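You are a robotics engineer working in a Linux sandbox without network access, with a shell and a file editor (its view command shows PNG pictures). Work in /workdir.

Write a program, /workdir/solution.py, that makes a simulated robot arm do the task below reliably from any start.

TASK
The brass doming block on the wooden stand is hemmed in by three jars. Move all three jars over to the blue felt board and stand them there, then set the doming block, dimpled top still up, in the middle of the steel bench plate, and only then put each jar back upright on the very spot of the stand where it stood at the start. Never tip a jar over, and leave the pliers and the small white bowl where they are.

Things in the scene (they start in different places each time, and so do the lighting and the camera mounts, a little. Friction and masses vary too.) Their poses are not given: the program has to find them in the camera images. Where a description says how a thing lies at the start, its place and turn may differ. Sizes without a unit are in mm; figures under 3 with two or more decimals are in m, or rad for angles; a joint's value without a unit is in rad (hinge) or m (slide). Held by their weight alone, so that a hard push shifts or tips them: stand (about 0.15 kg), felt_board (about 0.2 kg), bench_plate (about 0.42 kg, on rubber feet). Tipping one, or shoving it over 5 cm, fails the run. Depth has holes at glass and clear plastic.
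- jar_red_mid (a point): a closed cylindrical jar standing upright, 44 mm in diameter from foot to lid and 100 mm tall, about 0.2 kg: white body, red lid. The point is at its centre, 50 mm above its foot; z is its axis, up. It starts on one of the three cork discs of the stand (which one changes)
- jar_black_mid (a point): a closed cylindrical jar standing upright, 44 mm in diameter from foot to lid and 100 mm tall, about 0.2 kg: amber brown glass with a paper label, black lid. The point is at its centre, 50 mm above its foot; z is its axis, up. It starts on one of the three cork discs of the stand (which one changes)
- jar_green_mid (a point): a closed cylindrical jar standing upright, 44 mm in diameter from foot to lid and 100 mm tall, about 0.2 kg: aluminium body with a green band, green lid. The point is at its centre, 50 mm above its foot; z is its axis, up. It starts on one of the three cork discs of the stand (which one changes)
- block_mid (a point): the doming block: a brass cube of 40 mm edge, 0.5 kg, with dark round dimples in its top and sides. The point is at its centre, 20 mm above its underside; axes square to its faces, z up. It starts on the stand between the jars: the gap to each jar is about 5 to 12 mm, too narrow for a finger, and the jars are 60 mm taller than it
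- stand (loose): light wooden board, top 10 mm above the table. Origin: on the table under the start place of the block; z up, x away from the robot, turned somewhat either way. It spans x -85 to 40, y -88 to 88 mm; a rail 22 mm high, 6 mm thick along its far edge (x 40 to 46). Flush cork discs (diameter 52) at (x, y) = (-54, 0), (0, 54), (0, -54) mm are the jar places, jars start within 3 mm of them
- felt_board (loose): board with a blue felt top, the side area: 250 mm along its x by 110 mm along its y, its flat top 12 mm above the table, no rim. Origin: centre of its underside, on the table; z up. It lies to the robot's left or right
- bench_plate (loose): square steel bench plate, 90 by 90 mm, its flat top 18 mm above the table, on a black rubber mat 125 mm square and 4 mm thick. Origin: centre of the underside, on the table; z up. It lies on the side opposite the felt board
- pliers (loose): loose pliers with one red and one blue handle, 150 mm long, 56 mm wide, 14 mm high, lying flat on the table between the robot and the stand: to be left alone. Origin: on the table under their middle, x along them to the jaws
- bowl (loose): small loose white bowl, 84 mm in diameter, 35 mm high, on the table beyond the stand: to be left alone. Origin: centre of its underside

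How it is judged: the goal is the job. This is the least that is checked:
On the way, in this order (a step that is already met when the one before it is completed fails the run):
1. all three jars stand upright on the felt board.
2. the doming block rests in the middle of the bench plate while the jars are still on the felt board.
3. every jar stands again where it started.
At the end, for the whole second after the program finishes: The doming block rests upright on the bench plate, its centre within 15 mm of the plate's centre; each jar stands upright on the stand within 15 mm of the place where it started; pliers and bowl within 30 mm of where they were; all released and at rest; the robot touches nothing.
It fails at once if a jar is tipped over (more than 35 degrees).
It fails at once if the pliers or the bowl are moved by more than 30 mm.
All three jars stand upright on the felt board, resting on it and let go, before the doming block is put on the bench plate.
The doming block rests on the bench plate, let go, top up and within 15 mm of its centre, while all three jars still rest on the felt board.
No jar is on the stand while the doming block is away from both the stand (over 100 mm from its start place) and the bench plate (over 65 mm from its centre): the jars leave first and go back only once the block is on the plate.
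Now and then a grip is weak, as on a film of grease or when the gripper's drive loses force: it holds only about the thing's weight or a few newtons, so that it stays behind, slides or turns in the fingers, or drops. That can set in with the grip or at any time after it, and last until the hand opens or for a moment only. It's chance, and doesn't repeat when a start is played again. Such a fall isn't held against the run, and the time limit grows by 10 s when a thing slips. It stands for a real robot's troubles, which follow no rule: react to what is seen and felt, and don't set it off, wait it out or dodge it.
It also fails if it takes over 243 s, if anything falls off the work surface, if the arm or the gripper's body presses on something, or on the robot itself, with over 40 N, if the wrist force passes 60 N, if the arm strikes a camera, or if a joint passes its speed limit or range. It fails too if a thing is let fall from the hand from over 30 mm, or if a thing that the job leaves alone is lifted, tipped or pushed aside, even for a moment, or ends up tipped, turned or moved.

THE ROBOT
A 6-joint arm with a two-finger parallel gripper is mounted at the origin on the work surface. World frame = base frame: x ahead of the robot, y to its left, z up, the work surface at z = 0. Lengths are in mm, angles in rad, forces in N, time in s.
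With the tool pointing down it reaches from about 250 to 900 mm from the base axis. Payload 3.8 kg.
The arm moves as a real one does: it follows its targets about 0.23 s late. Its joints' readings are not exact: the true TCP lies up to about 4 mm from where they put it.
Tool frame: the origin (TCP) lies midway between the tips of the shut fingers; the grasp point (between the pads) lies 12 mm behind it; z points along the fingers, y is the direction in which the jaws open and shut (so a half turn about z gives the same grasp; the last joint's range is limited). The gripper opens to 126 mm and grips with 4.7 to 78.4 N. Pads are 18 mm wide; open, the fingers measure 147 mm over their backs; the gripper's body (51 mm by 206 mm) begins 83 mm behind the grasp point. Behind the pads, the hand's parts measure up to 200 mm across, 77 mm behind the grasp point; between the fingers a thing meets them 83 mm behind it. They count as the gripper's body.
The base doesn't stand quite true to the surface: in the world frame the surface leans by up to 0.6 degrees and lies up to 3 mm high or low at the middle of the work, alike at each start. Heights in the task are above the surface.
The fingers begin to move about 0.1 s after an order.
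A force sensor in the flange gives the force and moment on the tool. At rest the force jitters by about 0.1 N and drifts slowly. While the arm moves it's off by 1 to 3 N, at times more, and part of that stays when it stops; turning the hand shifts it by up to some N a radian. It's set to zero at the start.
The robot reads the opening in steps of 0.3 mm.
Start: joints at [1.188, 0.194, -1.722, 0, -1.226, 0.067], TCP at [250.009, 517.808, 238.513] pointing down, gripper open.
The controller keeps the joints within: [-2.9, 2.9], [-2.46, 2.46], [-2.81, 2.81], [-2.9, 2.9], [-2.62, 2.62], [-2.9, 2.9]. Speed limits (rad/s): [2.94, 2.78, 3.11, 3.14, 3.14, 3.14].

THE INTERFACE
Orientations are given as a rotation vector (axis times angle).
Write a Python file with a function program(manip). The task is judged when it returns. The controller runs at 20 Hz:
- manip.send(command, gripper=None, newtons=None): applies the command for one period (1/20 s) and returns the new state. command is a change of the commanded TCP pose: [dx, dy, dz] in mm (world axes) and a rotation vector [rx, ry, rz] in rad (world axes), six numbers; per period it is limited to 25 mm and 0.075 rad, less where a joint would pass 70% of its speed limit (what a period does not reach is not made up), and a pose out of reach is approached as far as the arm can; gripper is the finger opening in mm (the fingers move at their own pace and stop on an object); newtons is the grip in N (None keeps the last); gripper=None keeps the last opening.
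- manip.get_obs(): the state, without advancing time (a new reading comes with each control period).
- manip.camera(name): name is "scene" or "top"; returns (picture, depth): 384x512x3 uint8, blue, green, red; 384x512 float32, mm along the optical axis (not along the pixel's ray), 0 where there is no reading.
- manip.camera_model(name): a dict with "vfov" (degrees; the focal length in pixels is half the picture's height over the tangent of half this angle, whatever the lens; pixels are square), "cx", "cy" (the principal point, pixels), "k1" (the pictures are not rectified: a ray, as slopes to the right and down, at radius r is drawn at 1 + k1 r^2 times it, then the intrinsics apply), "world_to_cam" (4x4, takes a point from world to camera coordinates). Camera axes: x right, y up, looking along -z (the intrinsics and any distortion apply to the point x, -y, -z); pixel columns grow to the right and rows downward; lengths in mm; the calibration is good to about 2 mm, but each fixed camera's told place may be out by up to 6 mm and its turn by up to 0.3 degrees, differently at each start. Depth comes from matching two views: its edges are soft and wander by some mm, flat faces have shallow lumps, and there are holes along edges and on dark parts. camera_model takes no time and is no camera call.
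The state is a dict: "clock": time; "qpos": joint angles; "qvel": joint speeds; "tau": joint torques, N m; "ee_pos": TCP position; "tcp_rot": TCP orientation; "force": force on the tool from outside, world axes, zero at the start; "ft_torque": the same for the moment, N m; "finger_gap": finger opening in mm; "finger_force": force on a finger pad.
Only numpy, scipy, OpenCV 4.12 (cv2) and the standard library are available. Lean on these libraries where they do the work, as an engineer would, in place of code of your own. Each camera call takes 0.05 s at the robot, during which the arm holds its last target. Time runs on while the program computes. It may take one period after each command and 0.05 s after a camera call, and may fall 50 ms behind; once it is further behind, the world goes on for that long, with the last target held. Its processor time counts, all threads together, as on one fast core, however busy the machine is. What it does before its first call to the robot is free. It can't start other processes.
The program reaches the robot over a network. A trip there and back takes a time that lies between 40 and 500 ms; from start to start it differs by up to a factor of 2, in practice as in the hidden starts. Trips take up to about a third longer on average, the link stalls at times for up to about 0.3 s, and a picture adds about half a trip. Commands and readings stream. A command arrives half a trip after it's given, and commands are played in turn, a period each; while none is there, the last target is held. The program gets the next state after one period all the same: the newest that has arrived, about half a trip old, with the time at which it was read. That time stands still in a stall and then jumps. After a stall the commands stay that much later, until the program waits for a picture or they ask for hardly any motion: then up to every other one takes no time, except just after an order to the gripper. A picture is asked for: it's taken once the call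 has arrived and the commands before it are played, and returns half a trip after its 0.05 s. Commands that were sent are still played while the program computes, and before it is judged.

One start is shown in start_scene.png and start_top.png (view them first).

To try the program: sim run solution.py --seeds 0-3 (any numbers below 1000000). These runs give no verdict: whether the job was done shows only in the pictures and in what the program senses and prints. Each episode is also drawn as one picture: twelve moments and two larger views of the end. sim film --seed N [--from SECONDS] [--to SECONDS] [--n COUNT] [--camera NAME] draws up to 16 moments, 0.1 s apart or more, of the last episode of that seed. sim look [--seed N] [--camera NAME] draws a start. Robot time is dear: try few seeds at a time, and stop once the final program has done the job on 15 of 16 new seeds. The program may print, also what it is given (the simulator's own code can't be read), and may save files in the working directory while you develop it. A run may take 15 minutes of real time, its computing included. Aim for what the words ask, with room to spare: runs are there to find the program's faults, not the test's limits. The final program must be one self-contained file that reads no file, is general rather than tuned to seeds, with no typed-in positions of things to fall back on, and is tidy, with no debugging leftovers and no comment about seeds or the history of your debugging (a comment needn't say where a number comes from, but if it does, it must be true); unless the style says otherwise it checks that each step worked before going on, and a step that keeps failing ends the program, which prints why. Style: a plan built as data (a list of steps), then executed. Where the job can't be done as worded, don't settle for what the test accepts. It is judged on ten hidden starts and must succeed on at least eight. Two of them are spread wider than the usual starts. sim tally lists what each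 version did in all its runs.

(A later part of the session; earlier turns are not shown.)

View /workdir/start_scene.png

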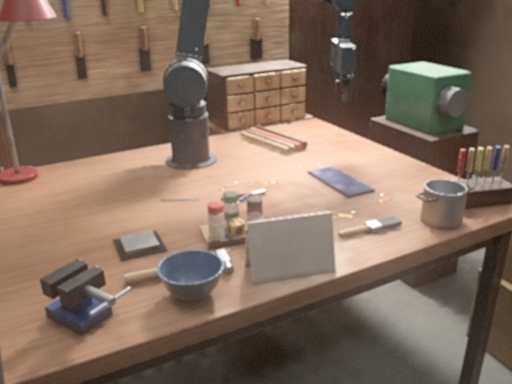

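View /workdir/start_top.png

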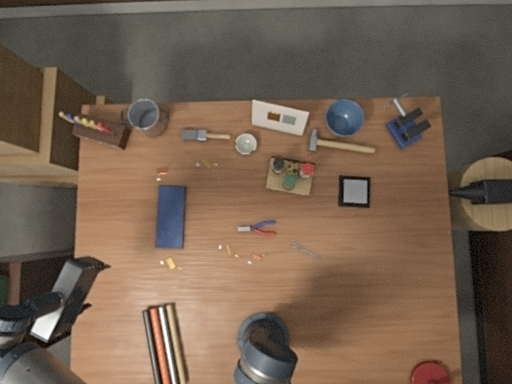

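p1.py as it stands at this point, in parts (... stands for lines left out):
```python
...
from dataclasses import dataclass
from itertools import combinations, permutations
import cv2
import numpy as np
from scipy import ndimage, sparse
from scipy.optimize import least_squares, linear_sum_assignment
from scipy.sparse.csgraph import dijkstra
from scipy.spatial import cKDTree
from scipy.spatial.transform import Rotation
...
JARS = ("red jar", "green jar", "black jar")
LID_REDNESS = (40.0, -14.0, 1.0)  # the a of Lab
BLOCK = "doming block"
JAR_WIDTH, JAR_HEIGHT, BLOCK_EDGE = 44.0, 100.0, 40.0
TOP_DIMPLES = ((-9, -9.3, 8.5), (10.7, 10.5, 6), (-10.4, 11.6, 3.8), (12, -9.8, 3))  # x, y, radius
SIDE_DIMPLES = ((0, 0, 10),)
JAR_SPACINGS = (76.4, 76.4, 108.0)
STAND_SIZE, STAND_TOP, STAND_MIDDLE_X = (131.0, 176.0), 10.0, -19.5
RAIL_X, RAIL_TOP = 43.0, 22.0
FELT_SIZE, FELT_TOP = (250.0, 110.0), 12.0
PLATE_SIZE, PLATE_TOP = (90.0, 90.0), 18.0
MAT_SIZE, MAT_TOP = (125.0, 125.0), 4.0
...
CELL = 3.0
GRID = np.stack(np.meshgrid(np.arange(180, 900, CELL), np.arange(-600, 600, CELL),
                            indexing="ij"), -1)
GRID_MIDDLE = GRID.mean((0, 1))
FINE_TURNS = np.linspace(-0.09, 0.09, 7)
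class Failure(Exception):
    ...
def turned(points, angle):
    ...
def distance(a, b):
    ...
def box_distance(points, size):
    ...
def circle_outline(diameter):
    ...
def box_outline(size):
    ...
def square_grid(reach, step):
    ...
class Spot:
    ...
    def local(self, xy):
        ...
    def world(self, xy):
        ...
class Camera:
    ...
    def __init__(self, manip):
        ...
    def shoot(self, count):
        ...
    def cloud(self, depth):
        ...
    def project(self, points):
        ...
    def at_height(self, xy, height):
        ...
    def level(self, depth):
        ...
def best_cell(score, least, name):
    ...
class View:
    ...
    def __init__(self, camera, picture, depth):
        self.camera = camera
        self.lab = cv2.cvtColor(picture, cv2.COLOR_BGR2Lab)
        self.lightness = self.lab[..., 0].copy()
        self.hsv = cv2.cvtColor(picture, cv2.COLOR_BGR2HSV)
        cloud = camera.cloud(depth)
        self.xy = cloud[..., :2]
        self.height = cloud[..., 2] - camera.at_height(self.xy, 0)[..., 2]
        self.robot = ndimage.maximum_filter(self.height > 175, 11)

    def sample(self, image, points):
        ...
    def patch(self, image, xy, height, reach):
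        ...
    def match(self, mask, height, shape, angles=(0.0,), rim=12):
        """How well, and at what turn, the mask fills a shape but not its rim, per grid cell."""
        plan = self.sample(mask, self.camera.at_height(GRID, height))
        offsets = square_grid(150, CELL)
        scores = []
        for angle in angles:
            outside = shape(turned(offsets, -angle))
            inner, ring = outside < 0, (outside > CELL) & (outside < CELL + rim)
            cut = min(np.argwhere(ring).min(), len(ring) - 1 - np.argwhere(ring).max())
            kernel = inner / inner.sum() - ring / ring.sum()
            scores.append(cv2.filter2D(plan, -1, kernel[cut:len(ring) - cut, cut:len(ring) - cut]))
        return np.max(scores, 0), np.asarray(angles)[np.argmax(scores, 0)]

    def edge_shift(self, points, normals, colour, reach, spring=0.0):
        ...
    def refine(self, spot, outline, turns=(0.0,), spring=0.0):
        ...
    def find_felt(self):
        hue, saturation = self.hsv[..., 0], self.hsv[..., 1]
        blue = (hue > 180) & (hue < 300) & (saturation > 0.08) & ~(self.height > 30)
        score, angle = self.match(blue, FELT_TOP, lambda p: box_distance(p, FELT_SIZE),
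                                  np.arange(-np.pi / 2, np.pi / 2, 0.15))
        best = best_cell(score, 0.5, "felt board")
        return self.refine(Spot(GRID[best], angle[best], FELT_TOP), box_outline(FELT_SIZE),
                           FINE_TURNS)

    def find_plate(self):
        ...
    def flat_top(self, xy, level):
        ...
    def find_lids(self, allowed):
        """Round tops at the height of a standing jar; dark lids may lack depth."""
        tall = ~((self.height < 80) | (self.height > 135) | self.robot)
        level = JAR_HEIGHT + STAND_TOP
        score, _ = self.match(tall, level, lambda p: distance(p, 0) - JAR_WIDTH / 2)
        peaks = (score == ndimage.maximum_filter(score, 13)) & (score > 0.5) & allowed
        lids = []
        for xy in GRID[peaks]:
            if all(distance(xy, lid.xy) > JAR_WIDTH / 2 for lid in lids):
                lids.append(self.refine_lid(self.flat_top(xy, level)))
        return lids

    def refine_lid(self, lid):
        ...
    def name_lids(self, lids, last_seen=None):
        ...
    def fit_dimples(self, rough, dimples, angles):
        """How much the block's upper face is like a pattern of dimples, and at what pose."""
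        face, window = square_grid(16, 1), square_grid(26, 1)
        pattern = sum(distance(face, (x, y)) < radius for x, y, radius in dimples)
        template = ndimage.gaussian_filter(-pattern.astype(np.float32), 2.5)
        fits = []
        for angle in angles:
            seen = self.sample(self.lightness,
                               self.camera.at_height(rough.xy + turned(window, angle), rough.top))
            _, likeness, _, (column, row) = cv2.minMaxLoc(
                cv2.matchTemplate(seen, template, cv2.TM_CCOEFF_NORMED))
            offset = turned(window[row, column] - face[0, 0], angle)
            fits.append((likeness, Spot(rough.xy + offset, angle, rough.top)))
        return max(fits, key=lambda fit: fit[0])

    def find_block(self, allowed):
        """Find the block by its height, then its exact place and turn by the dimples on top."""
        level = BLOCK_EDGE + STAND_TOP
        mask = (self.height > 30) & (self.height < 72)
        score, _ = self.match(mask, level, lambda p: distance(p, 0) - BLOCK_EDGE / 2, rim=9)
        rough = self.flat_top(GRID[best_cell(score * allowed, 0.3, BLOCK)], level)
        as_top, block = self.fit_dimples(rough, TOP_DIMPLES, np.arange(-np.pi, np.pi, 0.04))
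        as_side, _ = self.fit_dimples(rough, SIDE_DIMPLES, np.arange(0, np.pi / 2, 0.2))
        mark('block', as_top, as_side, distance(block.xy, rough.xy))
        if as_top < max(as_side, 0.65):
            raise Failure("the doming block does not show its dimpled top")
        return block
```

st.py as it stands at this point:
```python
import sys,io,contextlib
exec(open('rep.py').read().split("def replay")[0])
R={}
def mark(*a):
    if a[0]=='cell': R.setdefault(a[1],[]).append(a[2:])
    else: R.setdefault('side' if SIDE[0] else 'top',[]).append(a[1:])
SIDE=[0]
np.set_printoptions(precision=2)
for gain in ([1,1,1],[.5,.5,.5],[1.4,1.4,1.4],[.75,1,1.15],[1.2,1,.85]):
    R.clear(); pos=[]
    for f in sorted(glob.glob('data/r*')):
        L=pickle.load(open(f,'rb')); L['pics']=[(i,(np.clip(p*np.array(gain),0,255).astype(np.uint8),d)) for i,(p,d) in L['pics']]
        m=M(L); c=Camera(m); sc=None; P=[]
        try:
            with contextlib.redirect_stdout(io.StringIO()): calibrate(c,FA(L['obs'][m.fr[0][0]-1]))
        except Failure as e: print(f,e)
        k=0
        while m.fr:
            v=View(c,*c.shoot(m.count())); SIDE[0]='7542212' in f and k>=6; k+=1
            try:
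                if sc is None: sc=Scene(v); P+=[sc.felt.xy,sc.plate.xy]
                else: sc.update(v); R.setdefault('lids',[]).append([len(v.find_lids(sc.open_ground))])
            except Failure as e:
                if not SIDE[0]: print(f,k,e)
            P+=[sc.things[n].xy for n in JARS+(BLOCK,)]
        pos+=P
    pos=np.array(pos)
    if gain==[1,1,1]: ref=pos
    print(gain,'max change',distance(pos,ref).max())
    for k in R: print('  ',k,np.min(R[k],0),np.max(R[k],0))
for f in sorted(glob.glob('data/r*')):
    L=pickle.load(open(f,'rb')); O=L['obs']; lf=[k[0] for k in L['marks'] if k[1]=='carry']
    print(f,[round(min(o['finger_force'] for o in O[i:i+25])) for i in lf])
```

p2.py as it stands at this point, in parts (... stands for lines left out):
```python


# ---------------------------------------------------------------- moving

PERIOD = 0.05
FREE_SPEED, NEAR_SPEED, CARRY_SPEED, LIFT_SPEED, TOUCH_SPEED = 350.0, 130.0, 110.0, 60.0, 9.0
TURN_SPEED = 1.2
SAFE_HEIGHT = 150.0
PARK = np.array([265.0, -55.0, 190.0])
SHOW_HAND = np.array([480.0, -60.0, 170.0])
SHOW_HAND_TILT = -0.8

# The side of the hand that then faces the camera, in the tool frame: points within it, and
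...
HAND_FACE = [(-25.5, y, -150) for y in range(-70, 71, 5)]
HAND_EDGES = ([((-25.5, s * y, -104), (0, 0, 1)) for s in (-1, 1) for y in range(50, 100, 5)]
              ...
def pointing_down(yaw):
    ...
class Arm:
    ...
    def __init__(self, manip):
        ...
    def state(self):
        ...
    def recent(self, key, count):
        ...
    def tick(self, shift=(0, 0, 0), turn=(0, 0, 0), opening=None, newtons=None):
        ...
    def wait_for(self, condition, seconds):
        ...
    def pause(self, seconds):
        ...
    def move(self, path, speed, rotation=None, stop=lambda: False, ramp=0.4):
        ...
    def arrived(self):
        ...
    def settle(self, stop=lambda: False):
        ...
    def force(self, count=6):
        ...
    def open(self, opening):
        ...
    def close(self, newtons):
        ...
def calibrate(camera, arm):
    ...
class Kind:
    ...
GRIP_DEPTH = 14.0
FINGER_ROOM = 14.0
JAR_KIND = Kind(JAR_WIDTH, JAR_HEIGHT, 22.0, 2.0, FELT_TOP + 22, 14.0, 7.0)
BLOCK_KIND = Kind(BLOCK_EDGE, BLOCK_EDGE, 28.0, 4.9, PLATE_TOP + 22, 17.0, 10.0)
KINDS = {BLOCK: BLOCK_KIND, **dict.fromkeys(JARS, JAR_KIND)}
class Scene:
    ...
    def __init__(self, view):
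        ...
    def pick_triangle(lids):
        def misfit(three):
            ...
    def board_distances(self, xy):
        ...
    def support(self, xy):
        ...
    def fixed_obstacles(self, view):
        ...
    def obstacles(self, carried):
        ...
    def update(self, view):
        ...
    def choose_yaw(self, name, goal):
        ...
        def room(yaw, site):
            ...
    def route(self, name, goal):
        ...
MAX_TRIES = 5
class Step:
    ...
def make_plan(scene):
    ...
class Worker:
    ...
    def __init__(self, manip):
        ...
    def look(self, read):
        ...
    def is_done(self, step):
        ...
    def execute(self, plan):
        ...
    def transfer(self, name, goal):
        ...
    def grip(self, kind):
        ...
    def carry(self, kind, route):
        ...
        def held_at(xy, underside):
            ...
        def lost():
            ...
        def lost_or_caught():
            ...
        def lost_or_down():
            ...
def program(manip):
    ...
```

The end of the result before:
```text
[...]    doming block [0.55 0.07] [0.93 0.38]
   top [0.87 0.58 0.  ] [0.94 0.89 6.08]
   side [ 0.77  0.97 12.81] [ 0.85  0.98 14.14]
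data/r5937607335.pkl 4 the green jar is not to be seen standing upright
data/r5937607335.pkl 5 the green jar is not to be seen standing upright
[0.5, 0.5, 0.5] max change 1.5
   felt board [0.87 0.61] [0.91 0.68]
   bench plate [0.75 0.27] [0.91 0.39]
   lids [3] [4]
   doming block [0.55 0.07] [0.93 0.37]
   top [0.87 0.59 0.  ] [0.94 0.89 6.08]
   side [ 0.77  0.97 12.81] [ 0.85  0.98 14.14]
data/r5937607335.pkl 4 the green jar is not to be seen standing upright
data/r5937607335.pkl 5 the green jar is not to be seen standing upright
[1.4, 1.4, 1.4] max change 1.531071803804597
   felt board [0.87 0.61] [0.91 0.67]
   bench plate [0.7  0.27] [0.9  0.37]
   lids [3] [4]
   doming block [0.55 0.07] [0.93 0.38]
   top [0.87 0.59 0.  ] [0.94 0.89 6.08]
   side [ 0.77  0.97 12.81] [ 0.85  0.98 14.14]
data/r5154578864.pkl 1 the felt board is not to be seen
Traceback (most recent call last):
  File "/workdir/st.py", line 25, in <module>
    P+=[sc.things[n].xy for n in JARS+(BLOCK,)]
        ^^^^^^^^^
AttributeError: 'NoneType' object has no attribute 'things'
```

```bash
cd /workdir; python3 - <<'E'
s=open('p1.py').read()
a=s.index("        hue, saturation ="); b=s.index("        score, angle = self.match(blue")
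s=s[:a]+'''        """A low rectangle that is much bluer than the work surface."""
        bluer = self.blueness > 2.1 * np.median(self.blueness[np.abs(self.height) < 5])
        blue = bluer & ~((self.height < 2) | (self.height > 30))
'''+s[b:]
s=s.replace("        self.hsv = cv2.cvtColor(picture, cv2.COLOR_BGR2HSV)\n","        self.blueness = picture[..., 0] / (picture[..., 2] + 0.01)\n")
s=s.replace("fits.append((likeness, Spot(rough.xy + offset, angle, rough.top)))","fits.append((likeness - 0.01 * distance(offset, 0),\n                         Spot(rough.xy + offset, angle, rough.top)))")
s=s.replace('''"""How much the block's upper face is like a pattern of dimples, and at what pose."""''','''"""How well a pattern of dimples fits the upper face near `rough`, and at what pose."""''').replace("max(as_side, 0.65)","max(as_side, 0.6)")
open('p1.py','w').write(s)
s=open('st.py').read()
s=s.replace("; R.setdefault('lids',[]).append([len(v.find_lids(sc.open_ground))])","; X=[l for l in v.find_lids(sc.open_ground) if min(distance(l.xy,sc.things[j].xy) for j in JARS)>1]; X and gain==[1,1,1] and print('extra',f,X,v.patch(v.lab,X[0].xy,X[0].top,10))")
open('st.py','w').write(s)
E
python3 st.py
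```

```text
extra data/r5622483519.pkl [Spot(xy=array([ 910.19, -614.7 ]), angle=np.float64(0.0), top=8.1229829788208)] [41.61038589477539 10.858062744140625 18.544525146484375]
extra data/r5622483519.pkl [Spot(xy=array([ 908.16, -612.95]), angle=np.float64(0.0), top=5.940745830535889)] [41.68026351928711 10.696136474609375 18.276779174804688]
extra data/r5622483519.pkl [Spot(xy=array([ 912.11, -613.56]), angle=np.float64(0.0), top=9.224214553833008)] [41.613426208496094 10.855712890625 18.526611328125]
extra data/r5622483519.pkl [Spot(xy=array([ 912.41, -616.51]), angle=np.float64(0.0), top=5.639518737792969)] [41.5379524230957 10.8802490234375 18.602081298828125]
data/r5937607335.pkl 4 the green jar is not to be seen standing upright
data/r5937607335.pkl 5 the green jar is not to be seen standing upright
[1, 1, 1] max change 0.0
   felt board [0.79 0.59] [0.85 0.66]
   bench plate [0.72 0.27] [0.9  0.37]
   doming block [0.55 0.07] [0.93 0.38]
   top [0.84 0.46 0.  ] [0.93 0.78 6.08]
   side [ 0.63  0.93 12.04] [ 0.72  0.98 14.14]
data/r5937607335.pkl 4 the green jar is not to be seen standing upright
data/r5937607335.pkl 5 the green jar is not to be seen standing upright
[0.5, 0.5, 0.5] max change 1.8000000000000114
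   felt board [0.79 0.59] [0.84 0.66]
   bench plate [0.75 0.27] [0.91 0.39]
   doming block [0.55 0.07] [0.93 0.37]
   top [0.84 0.46 0.  ] [0.93 0.78 6.08]
   side [ 0.63  0.93 12.04] [ 0.72  0.98 13.45]
data/r5937607335.pkl 4 the green jar is not to be seen standing upright
data/r5937607335.pkl 5 the green jar is not to be seen standing upright
[1.4, 1.4, 1.4] max change 1.531071803804597
   felt board [0.79 0.59] [0.85 0.66]
   bench plate [0.7  0.27] [0.9  0.37]
   doming block [0.55 0.07] [0.93 0.38]
   top [0.84 0.46 0.  ] [0.93 0.78 6.08]
   side [ 0.63  0.93 12.04] [ 0.72  0.98 14.14]
data/r5937607335.pkl 4 the green jar is not to be seen standing upright
data/r5937607335.pkl 5 the green jar is not to be seen standing upright
[0.75, 1, 1.15] max change 3.0594117081556753
   felt board [0.79 0.59] [0.85 0.66]
   bench plate [0.73 0.27] [0.9  0.37]
   doming block [0.55 0.07] [0.93 0.37]
   top [0.84 0.44 0.  ] [0.93 0.77 6.08]
   side [ 0.64  0.93 12.04] [ 0.72  0.98 13.45]
data/r5937607335.pkl 4 the green jar is not to be seen standing upright
data/r5937607335.pkl 5 the green jar is not to be seen standing upright
[1.2, 1, 0.85] max change 4.589117562233508
   felt board [0.79 0.59] [0.85 0.66]
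   bench plate [0.72 0.27] [0.91 0.37]
   doming block [0.55 0.08] [0.92 0.38]
   top [0.84 0.47 0.  ] [0.93 0.78 6.08]
   side [ 0.63  0.93 12.73] [ 0.72  0.98 14.14]
data/r5154578864.pkl [25, 25, 25, 40, 25, 25, 25]
data/r5164092386.pkl [25, 25, 25, 40, 25, 25, 25]
data/r5622483519.pkl [14, 14, 14, 17, 14, 14, 14]
data/r5625390214.pkl [14, 14, 14, 17, 14, 14, 14]
data/r5628424280.pkl [14, 14, 14, 17, 14, 14, 14]
data/r5657726941.pkl [14, 14, 14, 17, 14, 14, 14]
data/r5937501532.pkl [14, 14, 14, 14, 17, 14, 14, 0, 14, 14]
data/r5937542212.pkl [14, 14, 14, 14, 17, 16, 16, 14]
data/r5937607335.pkl [14, 14]
```

```bash
cd /workdir; python3 - <<'E'
s=open('p1.py').read()
s=s.replace('''            scores.append(cv2.filter2D(plan, -1, kernel[cut:len(ring) - cut, cut:len(ring) - cut]))
''','''            kernel = kernel[cut:len(ring) - cut, cut:len(ring) - cut]
            scores.append(cv2.filter2D(plan, -1, kernel, borderType=cv2.BORDER_CONSTANT))
''')
s=s.replace('''self.flat_top(xy, level)))
        return lids''','''self.flat_top(xy, level)))
        return [lid for lid in lids if abs(lid.top - level) < 25]''')
open('p1.py','w').write(s)
E
sed -i 's/^for gain in .*/for gain in ([1,1,1],):/' st.py; python3 st.py | grep -v 'pkl \['
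cat p1.py p2.py | grep -v '^ *mark(' > solution.py; awk 'length>100' solution.py; cat solution.py
```

```text
data/r5937607335.pkl 4 the green jar is not to be seen standing upright
data/r5937607335.pkl 5 the green jar is not to be seen standing upright
[1, 1, 1] max change 0.0
   felt board [0.79 0.3 ] [0.85 0.34]
   bench plate [0.72 0.27] [0.9  0.37]
   doming block [0.55 0.07] [0.93 0.22]
   top [0.84 0.46 0.  ] [0.93 0.78 6.08]
   side [ 0.63  0.93 12.04] [ 0.72  0.98 14.14]
"""Clear three jars off the stand, put the doming block on the bench plate, bring the jars back.

The job is a list of steps (see `make_plan`). Each step carries one thing to one place and is
checked in a new picture from the top camera before the next begins. Units: mm, rad, N, s.
"Height" is measured from the work surface; "yaw" is the direction of the tool's x axis.
"""
from dataclasses import dataclass
from itertools import combinations, permutations

import cv2
import numpy as np
from scipy import ndimage, sparse
from scipy.optimize import least_squares, linear_sum_assignment
from scipy.sparse.csgraph import dijkstra
from scipy.spatial import cKDTree
from scipy.spatial.transform import Rotation

cv2.setNumThreads(1)

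# The things.
JARS = ("red jar", "green jar", "black jar")
LID_REDNESS = (40.0, -14.0, 1.0)  # the a of Lab
BLOCK = "doming block"
JAR_WIDTH, JAR_HEIGHT, BLOCK_EDGE = 44.0, 100.0, 40.0
TOP_DIMPLES = ((-9, -9.3, 8.5), (10.7, 10.5, 6), (-10.4, 11.6, 3.8), (12, -9.8, 3))  # x, y, radius
SIDE_DIMPLES = ((0, 0, 10),)
JAR_SPACINGS = (76.4, 76.4, 108.0)
STAND_SIZE, STAND_TOP, STAND_MIDDLE_X = (131.0, 176.0), 10.0, -19.5
RAIL_X, RAIL_TOP = 43.0, 22.0
FELT_SIZE, FELT_TOP = (250.0, 110.0), 12.0
PLATE_SIZE, PLATE_TOP = (90.0, 90.0), 18.0
MAT_SIZE, MAT_TOP = (125.0, 125.0), 4.0

# The part of the work surface that is searched and planned in.
CELL = 3.0
GRID = np.stack(np.meshgrid(np.arange(180, 900, CELL), np.arange(-600, 600, CELL),
                            indexing="ij"), -1)
GRID_MIDDLE = GRID.mean((0, 1))
FINE_TURNS = np.linspace(-0.09, 0.09, 7)


class Failure(Exception):
    """The job cannot go on."""


# ---------------------------------------------------------------- geometry

def turned(points, angle):
    c, s = np.cos(angle), np.sin(angle)
    return np.asarray(points, float) @ np.array([[c, s], [-s, c]])


def distance(a, b):
    return np.linalg.norm(np.subtract(a, b), axis=-1)


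def box_distance(points, size):
    """Distance from a rectangle centred on the origin; negative inside it."""
    over = np.abs(points) - np.divide(size, 2)
    return np.linalg.norm(np.maximum(over, 0), axis=-1) + np.minimum(over.max(-1), 0)


def circle_outline(diameter):
    angles = np.linspace(0, 2 * np.pi, 48, endpoint=False)
    normals = np.c_[np.cos(angles), np.sin(angles)]
    return normals * diameter / 2, normals


def box_outline(size):
    along = np.linspace(-0.85, 0.85, 14)
    side = np.c_[np.ones_like(along), along]
    angles = np.arange(4) * np.pi / 2
    points = np.vstack([turned(side, a) for a in angles]) * size / 2
    return points, np.repeat(np.c_[np.cos(angles), np.sin(angles)], len(along), 0)


def square_grid(reach, step):
    ticks = np.arange(-reach, reach + step / 2, step)
    return np.stack(np.meshgrid(ticks, ticks, indexing="ij"), -1)


@dataclass
class Spot:
    """Where something is: centre, turn, and the height of its top."""
    xy: np.ndarray
    angle: float
    top: float

    def local(self, xy):
        return turned(xy - self.xy, -self.angle)

    def world(self, xy):
        return self.xy + turned(xy, self.angle)


# ---------------------------------------------------------------- seeing

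class Camera:
    """The top camera and the plane of the work surface."""

    def __init__(self, manip):
        self.manip = manip
        model = manip.camera_model("top")
        self.focal = 192 / np.tan(np.radians(model["vfov"]) / 2)
        self.centre, self.k1 = np.array([model["cx"], model["cy"]]), model["k1"]
        pose = np.linalg.inv(model["world_to_cam"])
        self.axes, self.origin = pose[:3, :3] * [1, -1, -1], pose[:3, 3]
        drawn = (np.dstack(np.meshgrid(np.arange(512), np.arange(384))) - self.centre) / self.focal
        slopes = drawn
        for _ in range(4):
            slopes = drawn / (1 + self.k1 * (slopes ** 2).sum(-1, keepdims=True))
        self.rays = np.dstack([slopes, np.ones((384, 512))]) @ self.axes.T
        self.lean = np.zeros(2)

    def shoot(self, count):
        """Mean picture and mean depth (NaN without a reading) of some frames."""
        pictures, depths = zip(*[self.manip.camera("top") for _ in range(count)])
        readings = np.count_nonzero(depths, axis=0)
        depth = np.sum(depths, 0) / np.where(readings > 0, readings, np.nan)
        return np.mean(pictures, 0, dtype=np.float32) / 255, depth

    def cloud(self, depth):
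        return self.origin + self.rays * depth[..., None]

    def project(self, points):
        seen = (points - self.origin) @ self.axes
        slopes = seen[..., :2] / seen[..., 2:]
        bend = 1 + self.k1 * (slopes ** 2).sum(-1, keepdims=True)
        return slopes * bend * self.focal + self.centre

    def at_height(self, xy, height):
        """The world point(s) that far above the work surface."""
        z = (xy - GRID_MIDDLE) @ self.lean + height
        return np.concatenate([xy, np.expand_dims(z, -1)], -1)

    def level(self, depth):
        """Fit the surface's lean, and shift the camera so that its middle lies at z = 0."""
        points = self.cloud(depth)[::3, ::3].reshape(-1, 3)
        points = points[(box_distance(points[:, :2] - GRID_MIDDLE, (500, 1000)) < 0)
                        & (np.abs(points[:, 2]) < 30)]
        terms = np.c_[points[:, :2] - GRID_MIDDLE, np.ones(len(points))]
        plane = least_squares(lambda p: terms @ p - points[:, 2], [0, 0, np.median(points[:, 2])],
                              jac=lambda p: terms.copy(), loss="cauchy", f_scale=2).x
        self.lean = plane[:2]
        self.origin[2] -= plane[2]


def best_cell(score, least, name):
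    best = np.unravel_index(score.argmax(), score.shape)
    if score[best] < least:
        raise Failure(f"the {name} is not to be seen")
    return best


class View:
    """One look at the table, and the means to find things in it."""

    def __init__(self, camera, picture, depth):
        self.camera = camera
        self.lab = cv2.cvtColor(picture, cv2.COLOR_BGR2Lab)
        self.lightness = self.lab[..., 0].copy()
        self.blueness = picture[..., 0] / (picture[..., 2] + 0.01)
        cloud = camera.cloud(depth)
        self.xy = cloud[..., :2]
        self.height = cloud[..., 2] - camera.at_height(self.xy, 0)[..., 2]
        self.robot = ndimage.maximum_filter(self.height > 175, 11)

    def sample(self, image, points):
        pixels = self.camera.project(points).astype(np.float32)
        return cv2.remap(np.asarray(image, np.float32), pixels, None, cv2.INTER_LINEAR)

    def patch(self, image, xy, height, reach):
        """Median of an image over a small level square."""
        values = self.sample(image, self.camera.at_height(xy + square_grid(reach, 2), height))
        return np.ma.median(np.ma.masked_invalid(values.reshape(-1, *values.shape[2:])), 0)

    def match(self, mask, height, shape, angles=(0.0,), rim=12):
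        """How well, and at what turn, the mask fills a shape but not its rim, per grid cell."""
        plan = self.sample(mask, self.camera.at_height(GRID, height))
        offsets = square_grid(150, CELL)
        scores = []
        for angle in angles:
            outside = shape(turned(offsets, -angle))
            inner, ring = outside < 0, (outside > CELL) & (outside < CELL + rim)
            cut = min(np.argwhere(ring).min(), len(ring) - 1 - np.argwhere(ring).max())
            kernel = inner / inner.sum() - ring / ring.sum()
            kernel = kernel[cut:len(ring) - cut, cut:len(ring) - cut]
            scores.append(cv2.filter2D(plan, -1, kernel, borderType=cv2.BORDER_CONSTANT))
        return np.max(scores, 0), np.asarray(angles)[np.argmax(scores, 0)]

    def edge_shift(self, points, normals, colour, reach, spring=0.0):
        """The level shift at which a 3D outline best bounds a colour, and how clearly it does.

        `spring` holds the outline near its given place where the edges are faint.
        """
        other = np.linalg.norm(self.lab - np.float32(colour), axis=-1)
        shift = np.zeros(2)
        for span, step in ((reach, 1.5), (1.5, 0.3)):
            shifts = shift + square_grid(span, step).reshape(-1, 2)
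            moved = points + np.pad(shifts, ((0, 0), (0, 1)))[:, None]
            rise = self.sample(other, moved + 2 * normals) - self.sample(other, moved - 2 * normals)
            contrast = np.arcsinh(rise / 4).mean(1) - spring * (shifts ** 2).sum(1)
            shift = shifts[contrast.argmax()]
        return shift, contrast.max()

    def refine(self, spot, outline, turns=(0.0,), spring=0.0):
        """Move and turn a spot until its outline bounds the colour seen at its centre."""
        colour = self.patch(self.lab, spot.xy, spot.top, 10)
        fits = []
        for angle in spot.angle + np.asarray(turns):
            points = self.camera.at_height(spot.xy + turned(outline[0], angle), spot.top)
            normals = np.pad(turned(outline[1], angle), ((0, 0), (0, 1)))
            shift, contrast = self.edge_shift(points, normals, colour, 7.5, spring)
            fits.append((contrast, Spot(spot.xy + shift, angle, spot.top)))
        return max(fits, key=lambda fit: fit[0])[1]

    def find_felt(self):
        """A low rectangle that is much bluer than the work surface."""
        bluer = self.blueness > 2.1 * np.median(self.blueness[np.abs(self.height) < 5])
        blue = bluer & ~((self.height < 2) | (self.height > 30))
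        score, angle = self.match(blue, FELT_TOP, lambda p: box_distance(p, FELT_SIZE),
                                  np.arange(-np.pi / 2, np.pi / 2, 0.15))
        best = best_cell(score, 0.5, "felt board")
        return self.refine(Spot(GRID[best], angle[best], FELT_TOP), box_outline(FELT_SIZE),
                           FINE_TURNS)

    def find_plate(self):
        """A raised square in the dark frame of its mat."""
        angles = np.arange(0, np.pi / 2, 0.15)
        raised = (self.height > 11) & (self.height < 30)
        square, _ = self.match(raised, PLATE_TOP, lambda p: box_distance(p, PLATE_SIZE), angles)
        dark = self.lightness < 0.55 * np.median(self.lightness[np.abs(self.height) < 5])
        frame, angle = self.match(
            dark, MAT_TOP,
            lambda p: np.maximum(box_distance(p, MAT_SIZE), -box_distance(p, PLATE_SIZE)), angles)
        best = best_cell((square + frame) / 2, 0.4, "bench plate")
        return self.refine(Spot(GRID[best], angle[best], PLATE_TOP), box_outline(PLATE_SIZE),
                           FINE_TURNS)

    def flat_top(self, xy, level):
        """The centre and height of a flat top that lies at about that place and level."""
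        window = square_grid(33, 1.5)
        heights = np.nan_to_num(self.height)
        for _ in range(3):
            top = float(np.ma.filled(self.patch(self.height, xy, level, 8), level))
            # Soft depth edges blend in the side that faces the camera, so the patch is
            # centred on a point a little below the top.
            seen = self.sample(heights, self.camera.at_height(xy + window, top - 10))
            weights = np.clip((seen - top + 14) / 8, 0, 1) * (distance(window, 0) < 32)
            weights *= seen < top + 15
            if weights.mean() > 0.1:
                xy = xy + np.average(window.reshape(-1, 2), 0, weights.ravel())
            level = top
        return Spot(xy, 0.0, top)

    def find_lids(self, allowed):
        """Round tops at the height of a standing jar; dark lids may lack depth."""
        tall = ~((self.height < 80) | (self.height > 135) | self.robot)
        level = JAR_HEIGHT + STAND_TOP
        score, _ = self.match(tall, level, lambda p: distance(p, 0) - JAR_WIDTH / 2)
        peaks = (score == ndimage.maximum_filter(score, 13)) & (score > 0.5) & allowed
        lids = []
        for xy in GRID[peaks]:
            if all(distance(xy, lid.xy) > JAR_WIDTH / 2 for lid in lids):
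                lids.append(self.refine_lid(self.flat_top(xy, level)))
        return [lid for lid in lids if abs(lid.top - level) < 25]

    def refine_lid(self, lid):
        """Fit the lid's rim, but for the arc facing the camera, where the jar's side joins it."""
        points, normals = circle_outline(JAR_WIDTH)
        to_camera = self.camera.origin[:2] - lid.xy
        clear = normals @ to_camera < 0.5 * np.linalg.norm(to_camera)
        return self.refine(lid, (points[clear], normals[clear]), spring=0.02)

    def name_lids(self, lids, last_seen=None):
        """Tell the jars by their lids' colours, favouring lids with depth and lids that stayed."""
        misfit = np.zeros((len(JARS), len(lids)))
        for k, lid in enumerate(lids):
            redness = self.patch(self.lab, lid.xy, lid.top, 10)[1]
            no_depth = self.patch(np.isnan(self.height), lid.xy, lid.top, 10)
            misfit[:, k] = np.abs(redness - np.array(LID_REDNESS)) + 10 * no_depth
            if last_seen:
                misfit[:, k] += [5 * (distance(lid.xy, last_seen[jar].xy) > 15) for jar in JARS]
        return {JARS[j]: lids[k] for j, k in zip(*linear_sum_assignment(misfit))}

    def fit_dimples(self, rough, dimples, angles):
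        """How well a pattern of dimples fits the upper face near `rough`, and at what pose."""
        face, window = square_grid(16, 1), square_grid(26, 1)
        pattern = sum(distance(face, (x, y)) < radius for x, y, radius in dimples)
        template = ndimage.gaussian_filter(-pattern.astype(np.float32), 2.5)
        fits = []
        for angle in angles:
            seen = self.sample(self.lightness,
                               self.camera.at_height(rough.xy + turned(window, angle), rough.top))
            _, likeness, _, (column, row) = cv2.minMaxLoc(
                cv2.matchTemplate(seen, template, cv2.TM_CCOEFF_NORMED))
            offset = turned(window[row, column] - face[0, 0], angle)
            fits.append((likeness - 0.01 * distance(offset, 0),
                         Spot(rough.xy + offset, angle, rough.top)))
        return max(fits, key=lambda fit: fit[0])

    def find_block(self, allowed):
        """Find the block by its height, then its exact place and turn by the dimples on top."""
        level = BLOCK_EDGE + STAND_TOP
        mask = (self.height > 30) & (self.height < 72)
        score, _ = self.match(mask, level, lambda p: distance(p, 0) - BLOCK_EDGE / 2, rim=9)
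        rough = self.flat_top(GRID[best_cell(score * allowed, 0.3, BLOCK)], level)
        as_top, block = self.fit_dimples(rough, TOP_DIMPLES, np.arange(-np.pi, np.pi, 0.04))
        as_side, _ = self.fit_dimples(rough, SIDE_DIMPLES, np.arange(0, np.pi / 2, 0.2))
        if as_top < max(as_side, 0.6):
            raise Failure("the doming block does not show its dimpled top")
< truncated lines 320-393 >
...p(self.recent("clock", 4)) > 2 * PERIOD
                and np.ptp(self.recent("ee_pos", 4), axis=0).max() < 0.6)

    def settle(self, stop=lambda: False):
        """Wait until the arm stands at its target, making up what the controller left out."""
        for _ in range(3):
            if self.wait_for(lambda: self.arrived() or stop(), 3):
                return
            position, rotation = self.position, self.rotation
            self.position = np.array(self.state["ee_pos"])
            self.rotation = Rotation.from_rotvec(self.state["tcp_rot"])
            self.move(position, NEAR_SPEED, rotation)
        raise Failure(f"the arm does not get to {self.position.round()}")

    def force(self, count=6):
        return self.recent("force", count).mean(0)

    def open(self, opening):
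        self.tick(opening=opening)
        if not self.wait_for(lambda: self.state["finger_gap"] > opening - 3, 3):
            raise Failure("the gripper does not open")

    def close(self, newtons):
        """Shut the fingers and return the gap at which they stop."""
        start = self.state["finger_gap"]
        self.tick(opening=0, newtons=newtons)
        self.wait_for(lambda: self.state["finger_gap"] < start - 3
                      and np.ptp(self.recent("clock", 5)) > 3 * PERIOD
                      and np.ptp(self.recent("finger_gap", 5)) < 0.4, 3)
        return self.state["finger_gap"]


def calibrate(camera, arm):
    """Show the hand to the camera and shift the camera's place until both agree where it is."""
    arm.tick(opening=0)
    arm.move(SHOW_HAND, FREE_SPEED,
             Rotation.from_euler("x", SHOW_HAND_TILT) * pointing_down(np.pi / 2))
    arm.settle()
    picture, depth = camera.shoot(2)
    camera.level(depth)
    view, tcp = View(camera, picture, depth), arm.state["ee_pos"]
    tool = Rotation.from_rotvec(arm.state["tcp_rot"])
    colour = np.median(view.sample(view.lab, tcp + tool.apply(HAND_FACE)[None])[0], 0)
    points, normals = (tool.apply(part) for part in zip(*HAND_EDGES))
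    shift, contrast = view.edge_shift(tcp + points, normals, colour, 21)
    print(f"camera is off by {shift.round(1)} mm (edge contrast {contrast:.2f})")
    if contrast < 0.6:
        raise Failure("the hand is not to be seen in the top camera")
    camera.origin[:2] -= shift


# ---------------------------------------------------------------- the scene

@dataclass(frozen=True)
class Kind:
    """How a kind of thing is handled."""
    width: float
    height: float
    radius: float        # of the circle round its footprint
    weight: float
    carry_height: float  # of its underside
    grip: float
    soft_grip: float     # lets it yield in the fingers when it touches down


# Things are held by their top GRIP_DEPTH and carried a little more than that above the boards.
# One that slips then drops a short way, upright, and is not dragged along by the fingers.
GRIP_DEPTH = 14.0
FINGER_ROOM = 14.0
JAR_KIND = Kind(JAR_WIDTH, JAR_HEIGHT, 22.0, 2.0, FELT_TOP + 22, 14.0, 7.0)
BLOCK_KIND = Kind(BLOCK_EDGE, BLOCK_EDGE, 28.0, 4.9, PLATE_TOP + 22, 17.0, 10.0)
KINDS = {BLOCK: BLOCK_KIND, **dict.fromkeys(JARS, JAR_KIND)}


class Scene:
    """What is known of the table: the boards, the things to carry, and what is in the way."""

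    def __init__(self, view):
        self.felt, self.plate = view.find_felt(), view.find_plate()
        lids = self.pick_triangle(view.find_lids(True))
        a, b, middle = max(permutations(lids), key=lambda t: distance(t[0].xy, t[1].xy))
        centre, across = (a.xy + b.xy) / 2, turned(a.xy - b.xy, np.pi / 2)
        ahead = across * np.sign(across @ (centre - middle.xy))
        self.stand = Spot(centre, np.arctan2(ahead[1], ahead[0]), STAND_TOP)
        self.things = view.name_lids(lids)
        self.things[BLOCK] = Spot(centre, self.stand.angle, STAND_TOP + BLOCK_EDGE)
        self.fixed = self.fixed_obstacles(view)
        bulky = self.fixed[self.fixed[:, 2] > 28, :2]
        self.open_ground = cKDTree(bulky).query(GRID, distance_upper_bound=20)[0] > 20

    @staticmethod
    def pick_triangle(lids):
        def misfit(three):
            sides = np.sort([distance(a.xy, b.xy) for a, b in combinations(three, 2)])
            return np.abs(sides - JAR_SPACINGS).max()
        best = min(combinations(lids, 3), key=misfit, default=None)
        if best is None or misfit(best) > 14:
            raise Failure("the three jars are not to be seen on the stand")
        return best

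    def board_distances(self, xy):
        return np.array([box_distance(self.stand.local(xy) - [STAND_MIDDLE_X, 0], STAND_SIZE),
                         box_distance(self.felt.local(xy), FELT_SIZE),
                         box_distance(self.plate.local(xy), PLATE_SIZE)])

    def support(self, xy):
        """Height of what a thing would stand on there."""
        return np.max(np.where(self.board_distances(xy) < 0, (STAND_TOP, FELT_TOP, PLATE_TOP), 0))

    def fixed_obstacles(self, view):
        """Points (x, y, height) of the rail and of all that stands beside the boards."""
        raised = ndimage.binary_opening(view.height > 7, np.ones((2, 2))) & ~view.robot
        labels, _ = ndimage.label(raised)
        raised &= np.bincount(labels.ravel())[labels] > 40
        points = np.c_[view.xy[raised], view.height[raised]]
        points = points[self.board_distances(points[:, :2]).min(0) > 15]
        rail = self.stand.world([[RAIL_X, y] for y in np.linspace(-0.5, 0.5, 45) * STAND_SIZE[1]])
        return np.vstack([points, np.c_[rail, np.full(len(rail), RAIL_TOP)]])

    def obstacles(self, carried):
        parts = [self.fixed]
        for name, spot in self.things.items():
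            if name != carried:
                rim = box_outline((BLOCK_EDGE,) * 2) if name == BLOCK else circle_outline(JAR_WIDTH)
                parts.append(np.c_[spot.world(rim[0]), np.full(len(rim[0]), spot.top)])
        return np.vstack(parts)

    def update(self, view):
        """Find the jars again, and the block too unless they still hem it in."""
        jars = view.name_lids(view.find_lids(self.open_ground), self.things)
        for name in JARS:
            if name not in jars:
                raise Failure(f"the {name} is not to be seen standing upright")
        self.things.update(jars)
        if all(distance(jar.xy, self.things[BLOCK].xy) > 70 for jar in jars.values()):
            from_jars = np.min([distance(GRID, jar.xy) for jar in jars.values()], 0)
            self.things[BLOCK] = view.find_block(self.open_ground & (from_jars > 40))

    def choose_yaw(self, name, goal):
        """The turn of the hand that leaves most room both at the thing and at its goal."""
        kind, spot, points = KINDS[name], self.things[name], self.obstacles(name)
        if name == BLOCK:
            yaws = (spot.angle + np.array([0, np.pi / 2]) + np.pi / 2) % np.pi - np.pi / 2
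        else:
            yaws = np.linspace(-np.pi / 2, np.pi / 2, 25)
        fingers = (22, kind.width + 2 * FINGER_ROOM + 26)

        def room(yaw, site):
            local = turned(points[:, :2] - site.xy, -yaw)
            over_tips = points[:, 2] - (site.top - GRIP_DEPTH)
            return min(box_distance(local[over_tips > -15], fingers).min(initial=25),
                       box_distance(local[over_tips > 75], (51, 206)).min(initial=25))

        rooms = np.array([min(room(yaw, spot), room(yaw, goal)) for yaw in yaws])
        best = np.argmax(rooms - 2 * np.abs(yaws))
        if rooms[best] < 0:
            raise Failure(f"there is no room for the hand at the {name}")
        return yaws[best]

    def route(self, name, goal):
        """A short level way that keeps clear of everything and lingers over no board's edge."""
        kind, start, points = KINDS[name], self.things[name].xy, self.obstacles(name)
        cells = GRID[::2, ::2]
        flat = cells.reshape(-1, 2)
        tall = points[:, 2] > kind.carry_height + kind.height - GRIP_DEPTH - 15
        room = np.minimum(
            cKDTree(points[:, :2]).query(flat, distance_upper_bound=70)[0] - kind.radius,
            cKDTree(points[tall, :2]).query(flat, distance_upper_bound=70)[0] - kind.width / 2 - 12)
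        from_boards = self.board_distances(flat)
        over_edge = ((from_boards > -8) & (from_boards < kind.radius)).any(0)
        cost = 1 + 2 * over_edge + (np.maximum(25 - room, 0) / 7) ** 3
        pairs = cKDTree(flat).query_pairs(4.6 * CELL, output_type="ndarray")
        i, j = pairs.T
        graph = sparse.csr_matrix((distance(flat[i], flat[j]) * (cost[i] + cost[j]), (i, j)),
                                  shape=(len(flat),) * 2)
        first, last = (distance(flat, xy).argmin() for xy in (start, goal.xy))
        _, toward = dijkstra(graph, directed=False, indices=last, return_predecessors=True)
        nodes = [first]
        while nodes[-1] != last:
            nodes.append(toward[nodes[-1]])
        path = np.vstack([[start] * 4, flat[nodes[1:-1]], [goal.xy] * 4])
        return ndimage.uniform_filter1d(path, 4, axis=0, mode="nearest")


# ---------------------------------------------------------------- the plan

MAX_TRIES = 5


@dataclass
class Step:
    """Carry a thing to a goal; it must then stand within `tolerance` of it."""
    thing: str
    place: str
    goal: Spot
    tolerance: float


def make_plan(scene):
    """Jars to the felt, the nearest first; block to the plate; jars back in reverse order."""
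    side = np.sign(scene.stand.local(scene.felt.xy)[1])
    order = sorted(JARS, key=lambda jar: -side * scene.stand.local(scene.things[jar].xy)[1])
    slots = sorted(scene.felt.world([[-80, 0], [0, 0], [80, 0]]), key=lambda xy: -xy[0])
    away = [Step(jar, "felt board", Spot(xy, 0.0, FELT_TOP + JAR_HEIGHT), 18)
            for jar, xy in zip(order, slots)]
    block = Step(BLOCK, "bench plate", Spot(scene.plate.xy, 0.0, PLATE_TOP + BLOCK_EDGE), 9)
    back = [Step(jar, "stand", Spot(scene.things[jar].xy, 0.0, STAND_TOP + JAR_HEIGHT), 9)
            for jar in reversed(order)]
    return away + [block] + back


class Worker:
    """Carries out a plan."""

    def __init__(self, manip):
        self.arm, self.camera = Arm(manip), Camera(manip)
        calibrate(self.camera, self.arm)
        self.scene = self.look(Scene)

    def look(self, read):
        """Park the arm and read a new view, with more frames if the first will not do."""
        self.arm.move(PARK, FREE_SPEED, pointing_down(0))
        self.arm.pause(0.3)
        try:
            return read(View(self.camera, *self.camera.shoot(2)))
        except Failure as failure:
            print(f"looking again: {failure}")
            self.arm.settle()
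            return read(View(self.camera, *self.camera.shoot(4)))

    def is_done(self, step):
        spot = self.scene.things[step.thing]
        return (distance(spot.xy, step.goal.xy) < step.tolerance
                and abs(spot.top - step.goal.top) < 9)

    def execute(self, plan):
        """A step is over when its thing, and each thing placed before, is seen at its goal."""
        in_force = {}
        for step in plan:
            in_force[step.thing] = step
            tries = 0
            while due := next((s for s in in_force.values() if not self.is_done(s)), None):
                if tries == MAX_TRIES:
                    raise Failure(f"the {due.thing} does not get to the {due.place}")
                tries += 1
                outcome = self.transfer(due.thing, due.goal)
                self.look(self.scene.update)
                off = distance(self.scene.things[due.thing].xy, due.goal.xy)
                print(f"{self.arm.state['clock']:5.1f} s  {due.thing} to {due.place}: {outcome}, "
                      f"seen {off:.1f} mm from its goal")

    def transfer(self, name, goal):
        """One try at carrying a thing to its goal. Ends with the hand empty and raised."""
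        arm, kind, spot = self.arm, KINDS[name], self.scene.things[name]
        yaw, route = self.scene.choose_yaw(name, goal), self.scene.route(name, goal)
        opening = kind.width + 2 * FINGER_ROOM
        top = self.scene.support(spot.xy) + kind.height
        if abs(spot.top - top) > 6:
            top = spot.top
        arm.tick(opening=opening, newtons=kind.grip)
        arm.move(self.camera.at_height(spot.xy, SAFE_HEIGHT), FREE_SPEED, pointing_down(yaw))
        arm.settle()
        arm.move(self.camera.at_height(spot.xy, top - GRIP_DEPTH), NEAR_SPEED)
        arm.settle()
        outcome = self.carry(kind, route) if self.grip(kind) else "no proper grip"
        if arm.state["finger_gap"] > kind.width / 2:
            arm.open(opening)
        arm.move(self.camera.at_height(arm.position[:2], SAFE_HEIGHT), 1.5 * NEAR_SPEED)
        return outcome

    def grip(self, kind):
        """Close on the thing; True if it is there and the fingers press as ordered."""
        for retry in (False, True):
            if retry:
                self.arm.open(kind.width + 2 * FINGER_ROOM)
            gap = self.arm.close(kind.grip)
            if abs(gap - kind.width) < 4 and self.arm.state["finger_force"] > kind.grip / 2:
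                return True
            print(f"poor grip: gap {gap:.1f} mm, {self.arm.state['finger_force']:.1f} N")
        return False

    def carry(self, kind, route):
        """Lift the held thing, take it along the route and set it down. Tells how it went."""
        arm = self.arm

        def held_at(xy, underside):
            return self.camera.at_height(xy, underside + kind.height - GRIP_DEPTH)

        def lost():
            return arm.state["finger_gap"] < kind.width - 6

        def lost_or_caught():
            return lost() or distance(arm.force(2)[:2], hanging[:2]) > 7

        def lost_or_down():
            return lost() or arm.force(2)[2] - hanging[2] > kind.weight + 2

        arm.move(held_at(route[0], kind.carry_height), LIFT_SPEED)
        arm.settle()
        if lost():
            return "stayed behind"
        hanging = arm.force()
        arrived = arm.move(held_at(route, kind.carry_height), CARRY_SPEED, stop=lost_or_caught)
        if lost():
            return "slipped out on the way"
        here = arm.position[:2]
        support = self.scene.support(here)
        if arm.move(held_at(here, support + 7), LIFT_SPEED, stop=lost, ramp=0.2):
            arm.settle(stop=lost)
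        if lost():
            return "slipped out while being lowered"
        arm.tick(newtons=kind.soft_grip)
        arm.move(held_at(here, support - 6), TOUCH_SPEED, stop=lost_or_down, ramp=0.1)
        touched = arm.wait_for(lost_or_down, 1.0)
        if not arrived:
            return "caught on something and set down early"
        return "set down" if touched else "let go without feeling it touch down"


def program(manip):
    try:
        worker = Worker(manip)
        worker.execute(make_plan(worker.scene))
        print("job done")
    except Failure as failure:
        print(f"stopped: {failure}")
```

```bash
cd /workdir; python3 - <<'E'
s=open('p2.py').read()
s=s.replace('''stop=lost_or_caught)
        if lost():''','''stop=lost_or_caught)
        if not arrived and not lost():
            reached = distance(route, arm.position[:2]).argmin()
            arm.move(held_at(route[reached::-1], kind.carry_height), CARRY_SPEED, stop=lost)
        if lost():''')
s=s.replace("caught on something and set down early","caught on something and put back")
s=s.replace("= 350.0, 130.0","= 300.0, 130.0").replace("TURN_SPEED = 1.2","TURN_SPEED = 1.0")
s=s.replace("# One that slips then drops a short way, upright, and is not dragged along by the fingers.","# One that slips then has only a short way to drop, and is not dragged along by the fingers.")
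s=s.replace('''        cells = GRID[::2, ::2]
        flat = cells.reshape(-1, 2)
''','''        flat = GRID[::2, ::2].reshape(-1, 2)
''').replace('''        pairs = cKDTree(flat).query_pairs(4.6 * CELL, output_type="ndarray")
        i, j = pairs.T
''','''        i, j = cKDTree(flat).query_pairs(4.6 * CELL, output_type="ndarray").T
''')
open('p2.py','w').write(s)
E
cat p1.py p2.py | grep -v '^ *mark(' > solution.py; sim run solution.py --seeds 100-107
```

```text
seed 100: ran (126.94 s, 1.25 s of it while the program computed)
  peaks (forces smoothed over 0.04 s; joint_speed as a share of its limit): {'wrist_N': 20.44, 'joint_speed': 0.32}
  printed:
    camera is off by [-1.2 -9.3] mm (edge contrast 1.85)
     23.2 s  red jar to felt board: set down, seen 2.7 mm from its goal
     39.8 s  black jar to felt board: set down, seen 0.3 mm from its goal
     57.7 s  green jar to felt board: set down, seen 1.9 mm from its goal
     73.3 s  doming block to bench plate: set down, seen 1.0 mm from its goal
     91.3 s  green jar to stand: set down, seen 0.8 mm from its goal
    108.0 s  black jar to stand: set down, seen 2.2 mm from its goal
    124.6 s  red jar to stand: set down, seen 1.8 mm from its goal
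    job done
seed 101: ran (127.9 s, 1.44 s of it while the program computed)
  peaks (forces smoothed over 0.04 s; joint_speed as a share of its limit): {'wrist_N': 20.35, 'joint_speed': 0.3}
  printed:
    camera is off by [ 0.  -0.6] mm (edge contrast 1.96)
     23.4 s  red jar to felt board: set down, seen 1.6 mm from its goal
     39.9 s  green jar to felt board: set down, seen 3.6 mm from its goal
     57.3 s  black jar to felt board: set down, seen 3.0 mm from its goal
     76.1 s  doming block to bench plate: set down, seen 0.8 mm from its goal
     92.8 s  black jar to stand: set down, seen 0.8 mm from its goal
    109.1 s  green jar to stand: set down, seen 2.1 mm from its goal
    125.4 s  red jar to stand: set down, seen 1.2 mm from its goal
    job done
seed 102: ran (128.38 s, 1.66 s of it while the program computed)
  peaks (forces smoothed over 0.04 s; joint_speed as a share of its limit): {'wrist_N': 17.85, 'joint_speed': 0.28}
  printed:
    camera is off by [3.6 1.8] mm (edge contrast 1.73)
     23.5 s  black jar to felt board: set down, seen 4.9 mm from its goal
     40.1 s  green jar to felt board: set down, seen 3.9 mm from its goal
     57.9 s  red jar to felt board: set down, seen 2.6 mm from its goal
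     74.2 s  doming block to bench plate: set down, seen 0.5 mm from its goal
     92.0 s  red jar to stand: set down, seen 1.8 mm from its goal
    109.1 s  green jar to stand: set down, seen 2.0 mm from its goal
    126.2 s  black jar to stand: set down, seen 2.1 mm from its goal
    job done
seed 103: ran (138.2 s, 1.25 s of it while the program computed)
  peaks (forces smoothed over 0.04 s; joint_speed as a share of its limit): {'wrist_N': 18.6, 'joint_speed': 0.39}
  printed:
    camera is off by [0.3 8.7] mm (edge contrast 1.97)
     25.4 s  black jar to felt board: set down, seen 2.2 mm from its goal
     43.8 s  red jar to felt board: set down, seen 3.2 mm from its goal
     63.6 s  green jar to felt board: set down, seen 0.7 mm from its goal
     80.6 s  doming block to bench plate: set down, seen 2.6 mm from its goal
     99.8 s  green jar to stand: set down, seen 2.0 mm from its goal
    117.9 s  red jar to stand: set down, seen 2.6 mm from its goal
    135.7 s  black jar to stand: set down, seen 3.2 mm from its goal
    job done
seed 104: ran (132.11 s, 1.45 s of it while the program computed)
  peaks (forces smoothed over 0.04 s; joint_speed as a share of its limit): {'wrist_N': 19.48, 'joint_speed': 0.29}
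  printed:
    camera is off by [-3.6  2.1] mm (edge contrast 1.93)
     23.6 s  black jar to felt board: set down, seen 2.2 mm from its goal
     40.9 s  green jar to felt board: set down, seen 1.1 mm from its goal
     59.7 s  red jar to felt board: set down, seen 3.0 mm from its goal
     78.0 s  doming block to bench plate: set down, seen 3.2 mm from its goal
     96.0 s  red jar to stand: set down, seen 1.9 mm from its goal
    113.1 s  green jar to stand: set down, seen 1.5 mm from its goal
    129.7 s  black jar to stand: set down, seen 0.2 mm from its goal
    job done
seed 105: ran (115.43 s, 1.47 s of it while the program computed)
  peaks (forces smoothed over 0.04 s; joint_speed as a share of its limit): {'wrist_N': 20.31, 'joint_speed': 0.29}
  printed:
    camera is off by [6.9 7.2] mm (edge contrast 1.90)
     21.8 s  green jar to felt board: set down, seen 1.7 mm from its goal
     36.8 s  black jar to felt board: set down, seen 2.5 mm from its goal
     52.5 s  red jar to felt board: set down, seen 4.4 mm from its goal
     68.3 s  doming block to bench plate: set down, seen 2.3 mm from its goal
     83.6 s  red jar to stand: set down, seen 3.0 mm from its goal
     98.2 s  black jar to stand: set down, seen 2.0 mm from its goal
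    113.2 s  green jar to stand: set down, seen 1.0 mm from its goal
    job done
seed 106: ran (134.0 s, 1.33 s of it while the program computed)
  peaks (forces smoothed over 0.04 s; joint_speed as a share of its limit): {'wrist_N': 20.53, 'joint_speed': 0.31}
  printed:
    camera is off by [ 0.9 -4.2] mm (edge contrast 1.65)
     24.6 s  red jar to felt board: set down, seen 1.7 mm from its goal
     41.7 s  green jar to felt board: set down, seen 1.8 mm from its goal
     60.1 s  black jar to felt board: set down, seen 2.6 mm from its goal
     78.7 s  doming block to bench plate: set down, seen 2.4 mm from its goal
     97.0 s  black jar to stand: set down, seen 1.6 mm from its goal
    114.3 s  green jar to stand: set down, seen 3.6 mm from its goal
    131.4 s  red jar to stand: set down, seen 3.0 mm from its goal
    job done
seed 107: ran (130.16 s, 1.31 s of it while the program computed)
  peaks (forces smoothed over 0.04 s; joint_speed as a share of its limit): {'wrist_N': 19.43, 'joint_speed': 0.31}
  printed:
    camera is off by [ 1.2 -5.1] mm (edge contrast 1.97)
     24.0 s  green jar to felt board: set down, seen 0.7 mm from its goal
     41.3 s  red jar to felt board: set down, seen 0.8 mm from its goal
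     59.9 s  black jar to felt board: set down, seen 0.6 mm from its goal
     76.8 s  doming block to bench plate: set down, seen 1.1 mm from its goal
     94.4 s  black jar to stand: set down, seen 3.3 mm from its goal
    111.2 s  red jar to stand: set down, seen 3.6 mm from its goal
    127.7 s  green jar to stand: set down, seen 3.3 mm from its goal
    job done
seed 100 drawn, picture: /workdir/pics/film_28_100.png
seed 101 drawn, picture: /workdir/pics/film_28_101.png
seed 102 drawn, picture: /workdir/pics/film_28_102.png
seed 103 drawn, picture: /workdir/pics/film_28_103.png
seed 104 drawn, picture: /workdir/pics/film_28_104.png
seed 105 drawn, picture: /workdir/pics/film_28_105.png
seed 106 drawn, picture: /workdir/pics/film_28_106.png
seed 107 drawn, picture: /workdir/pics/film_28_107.png
8 run
```

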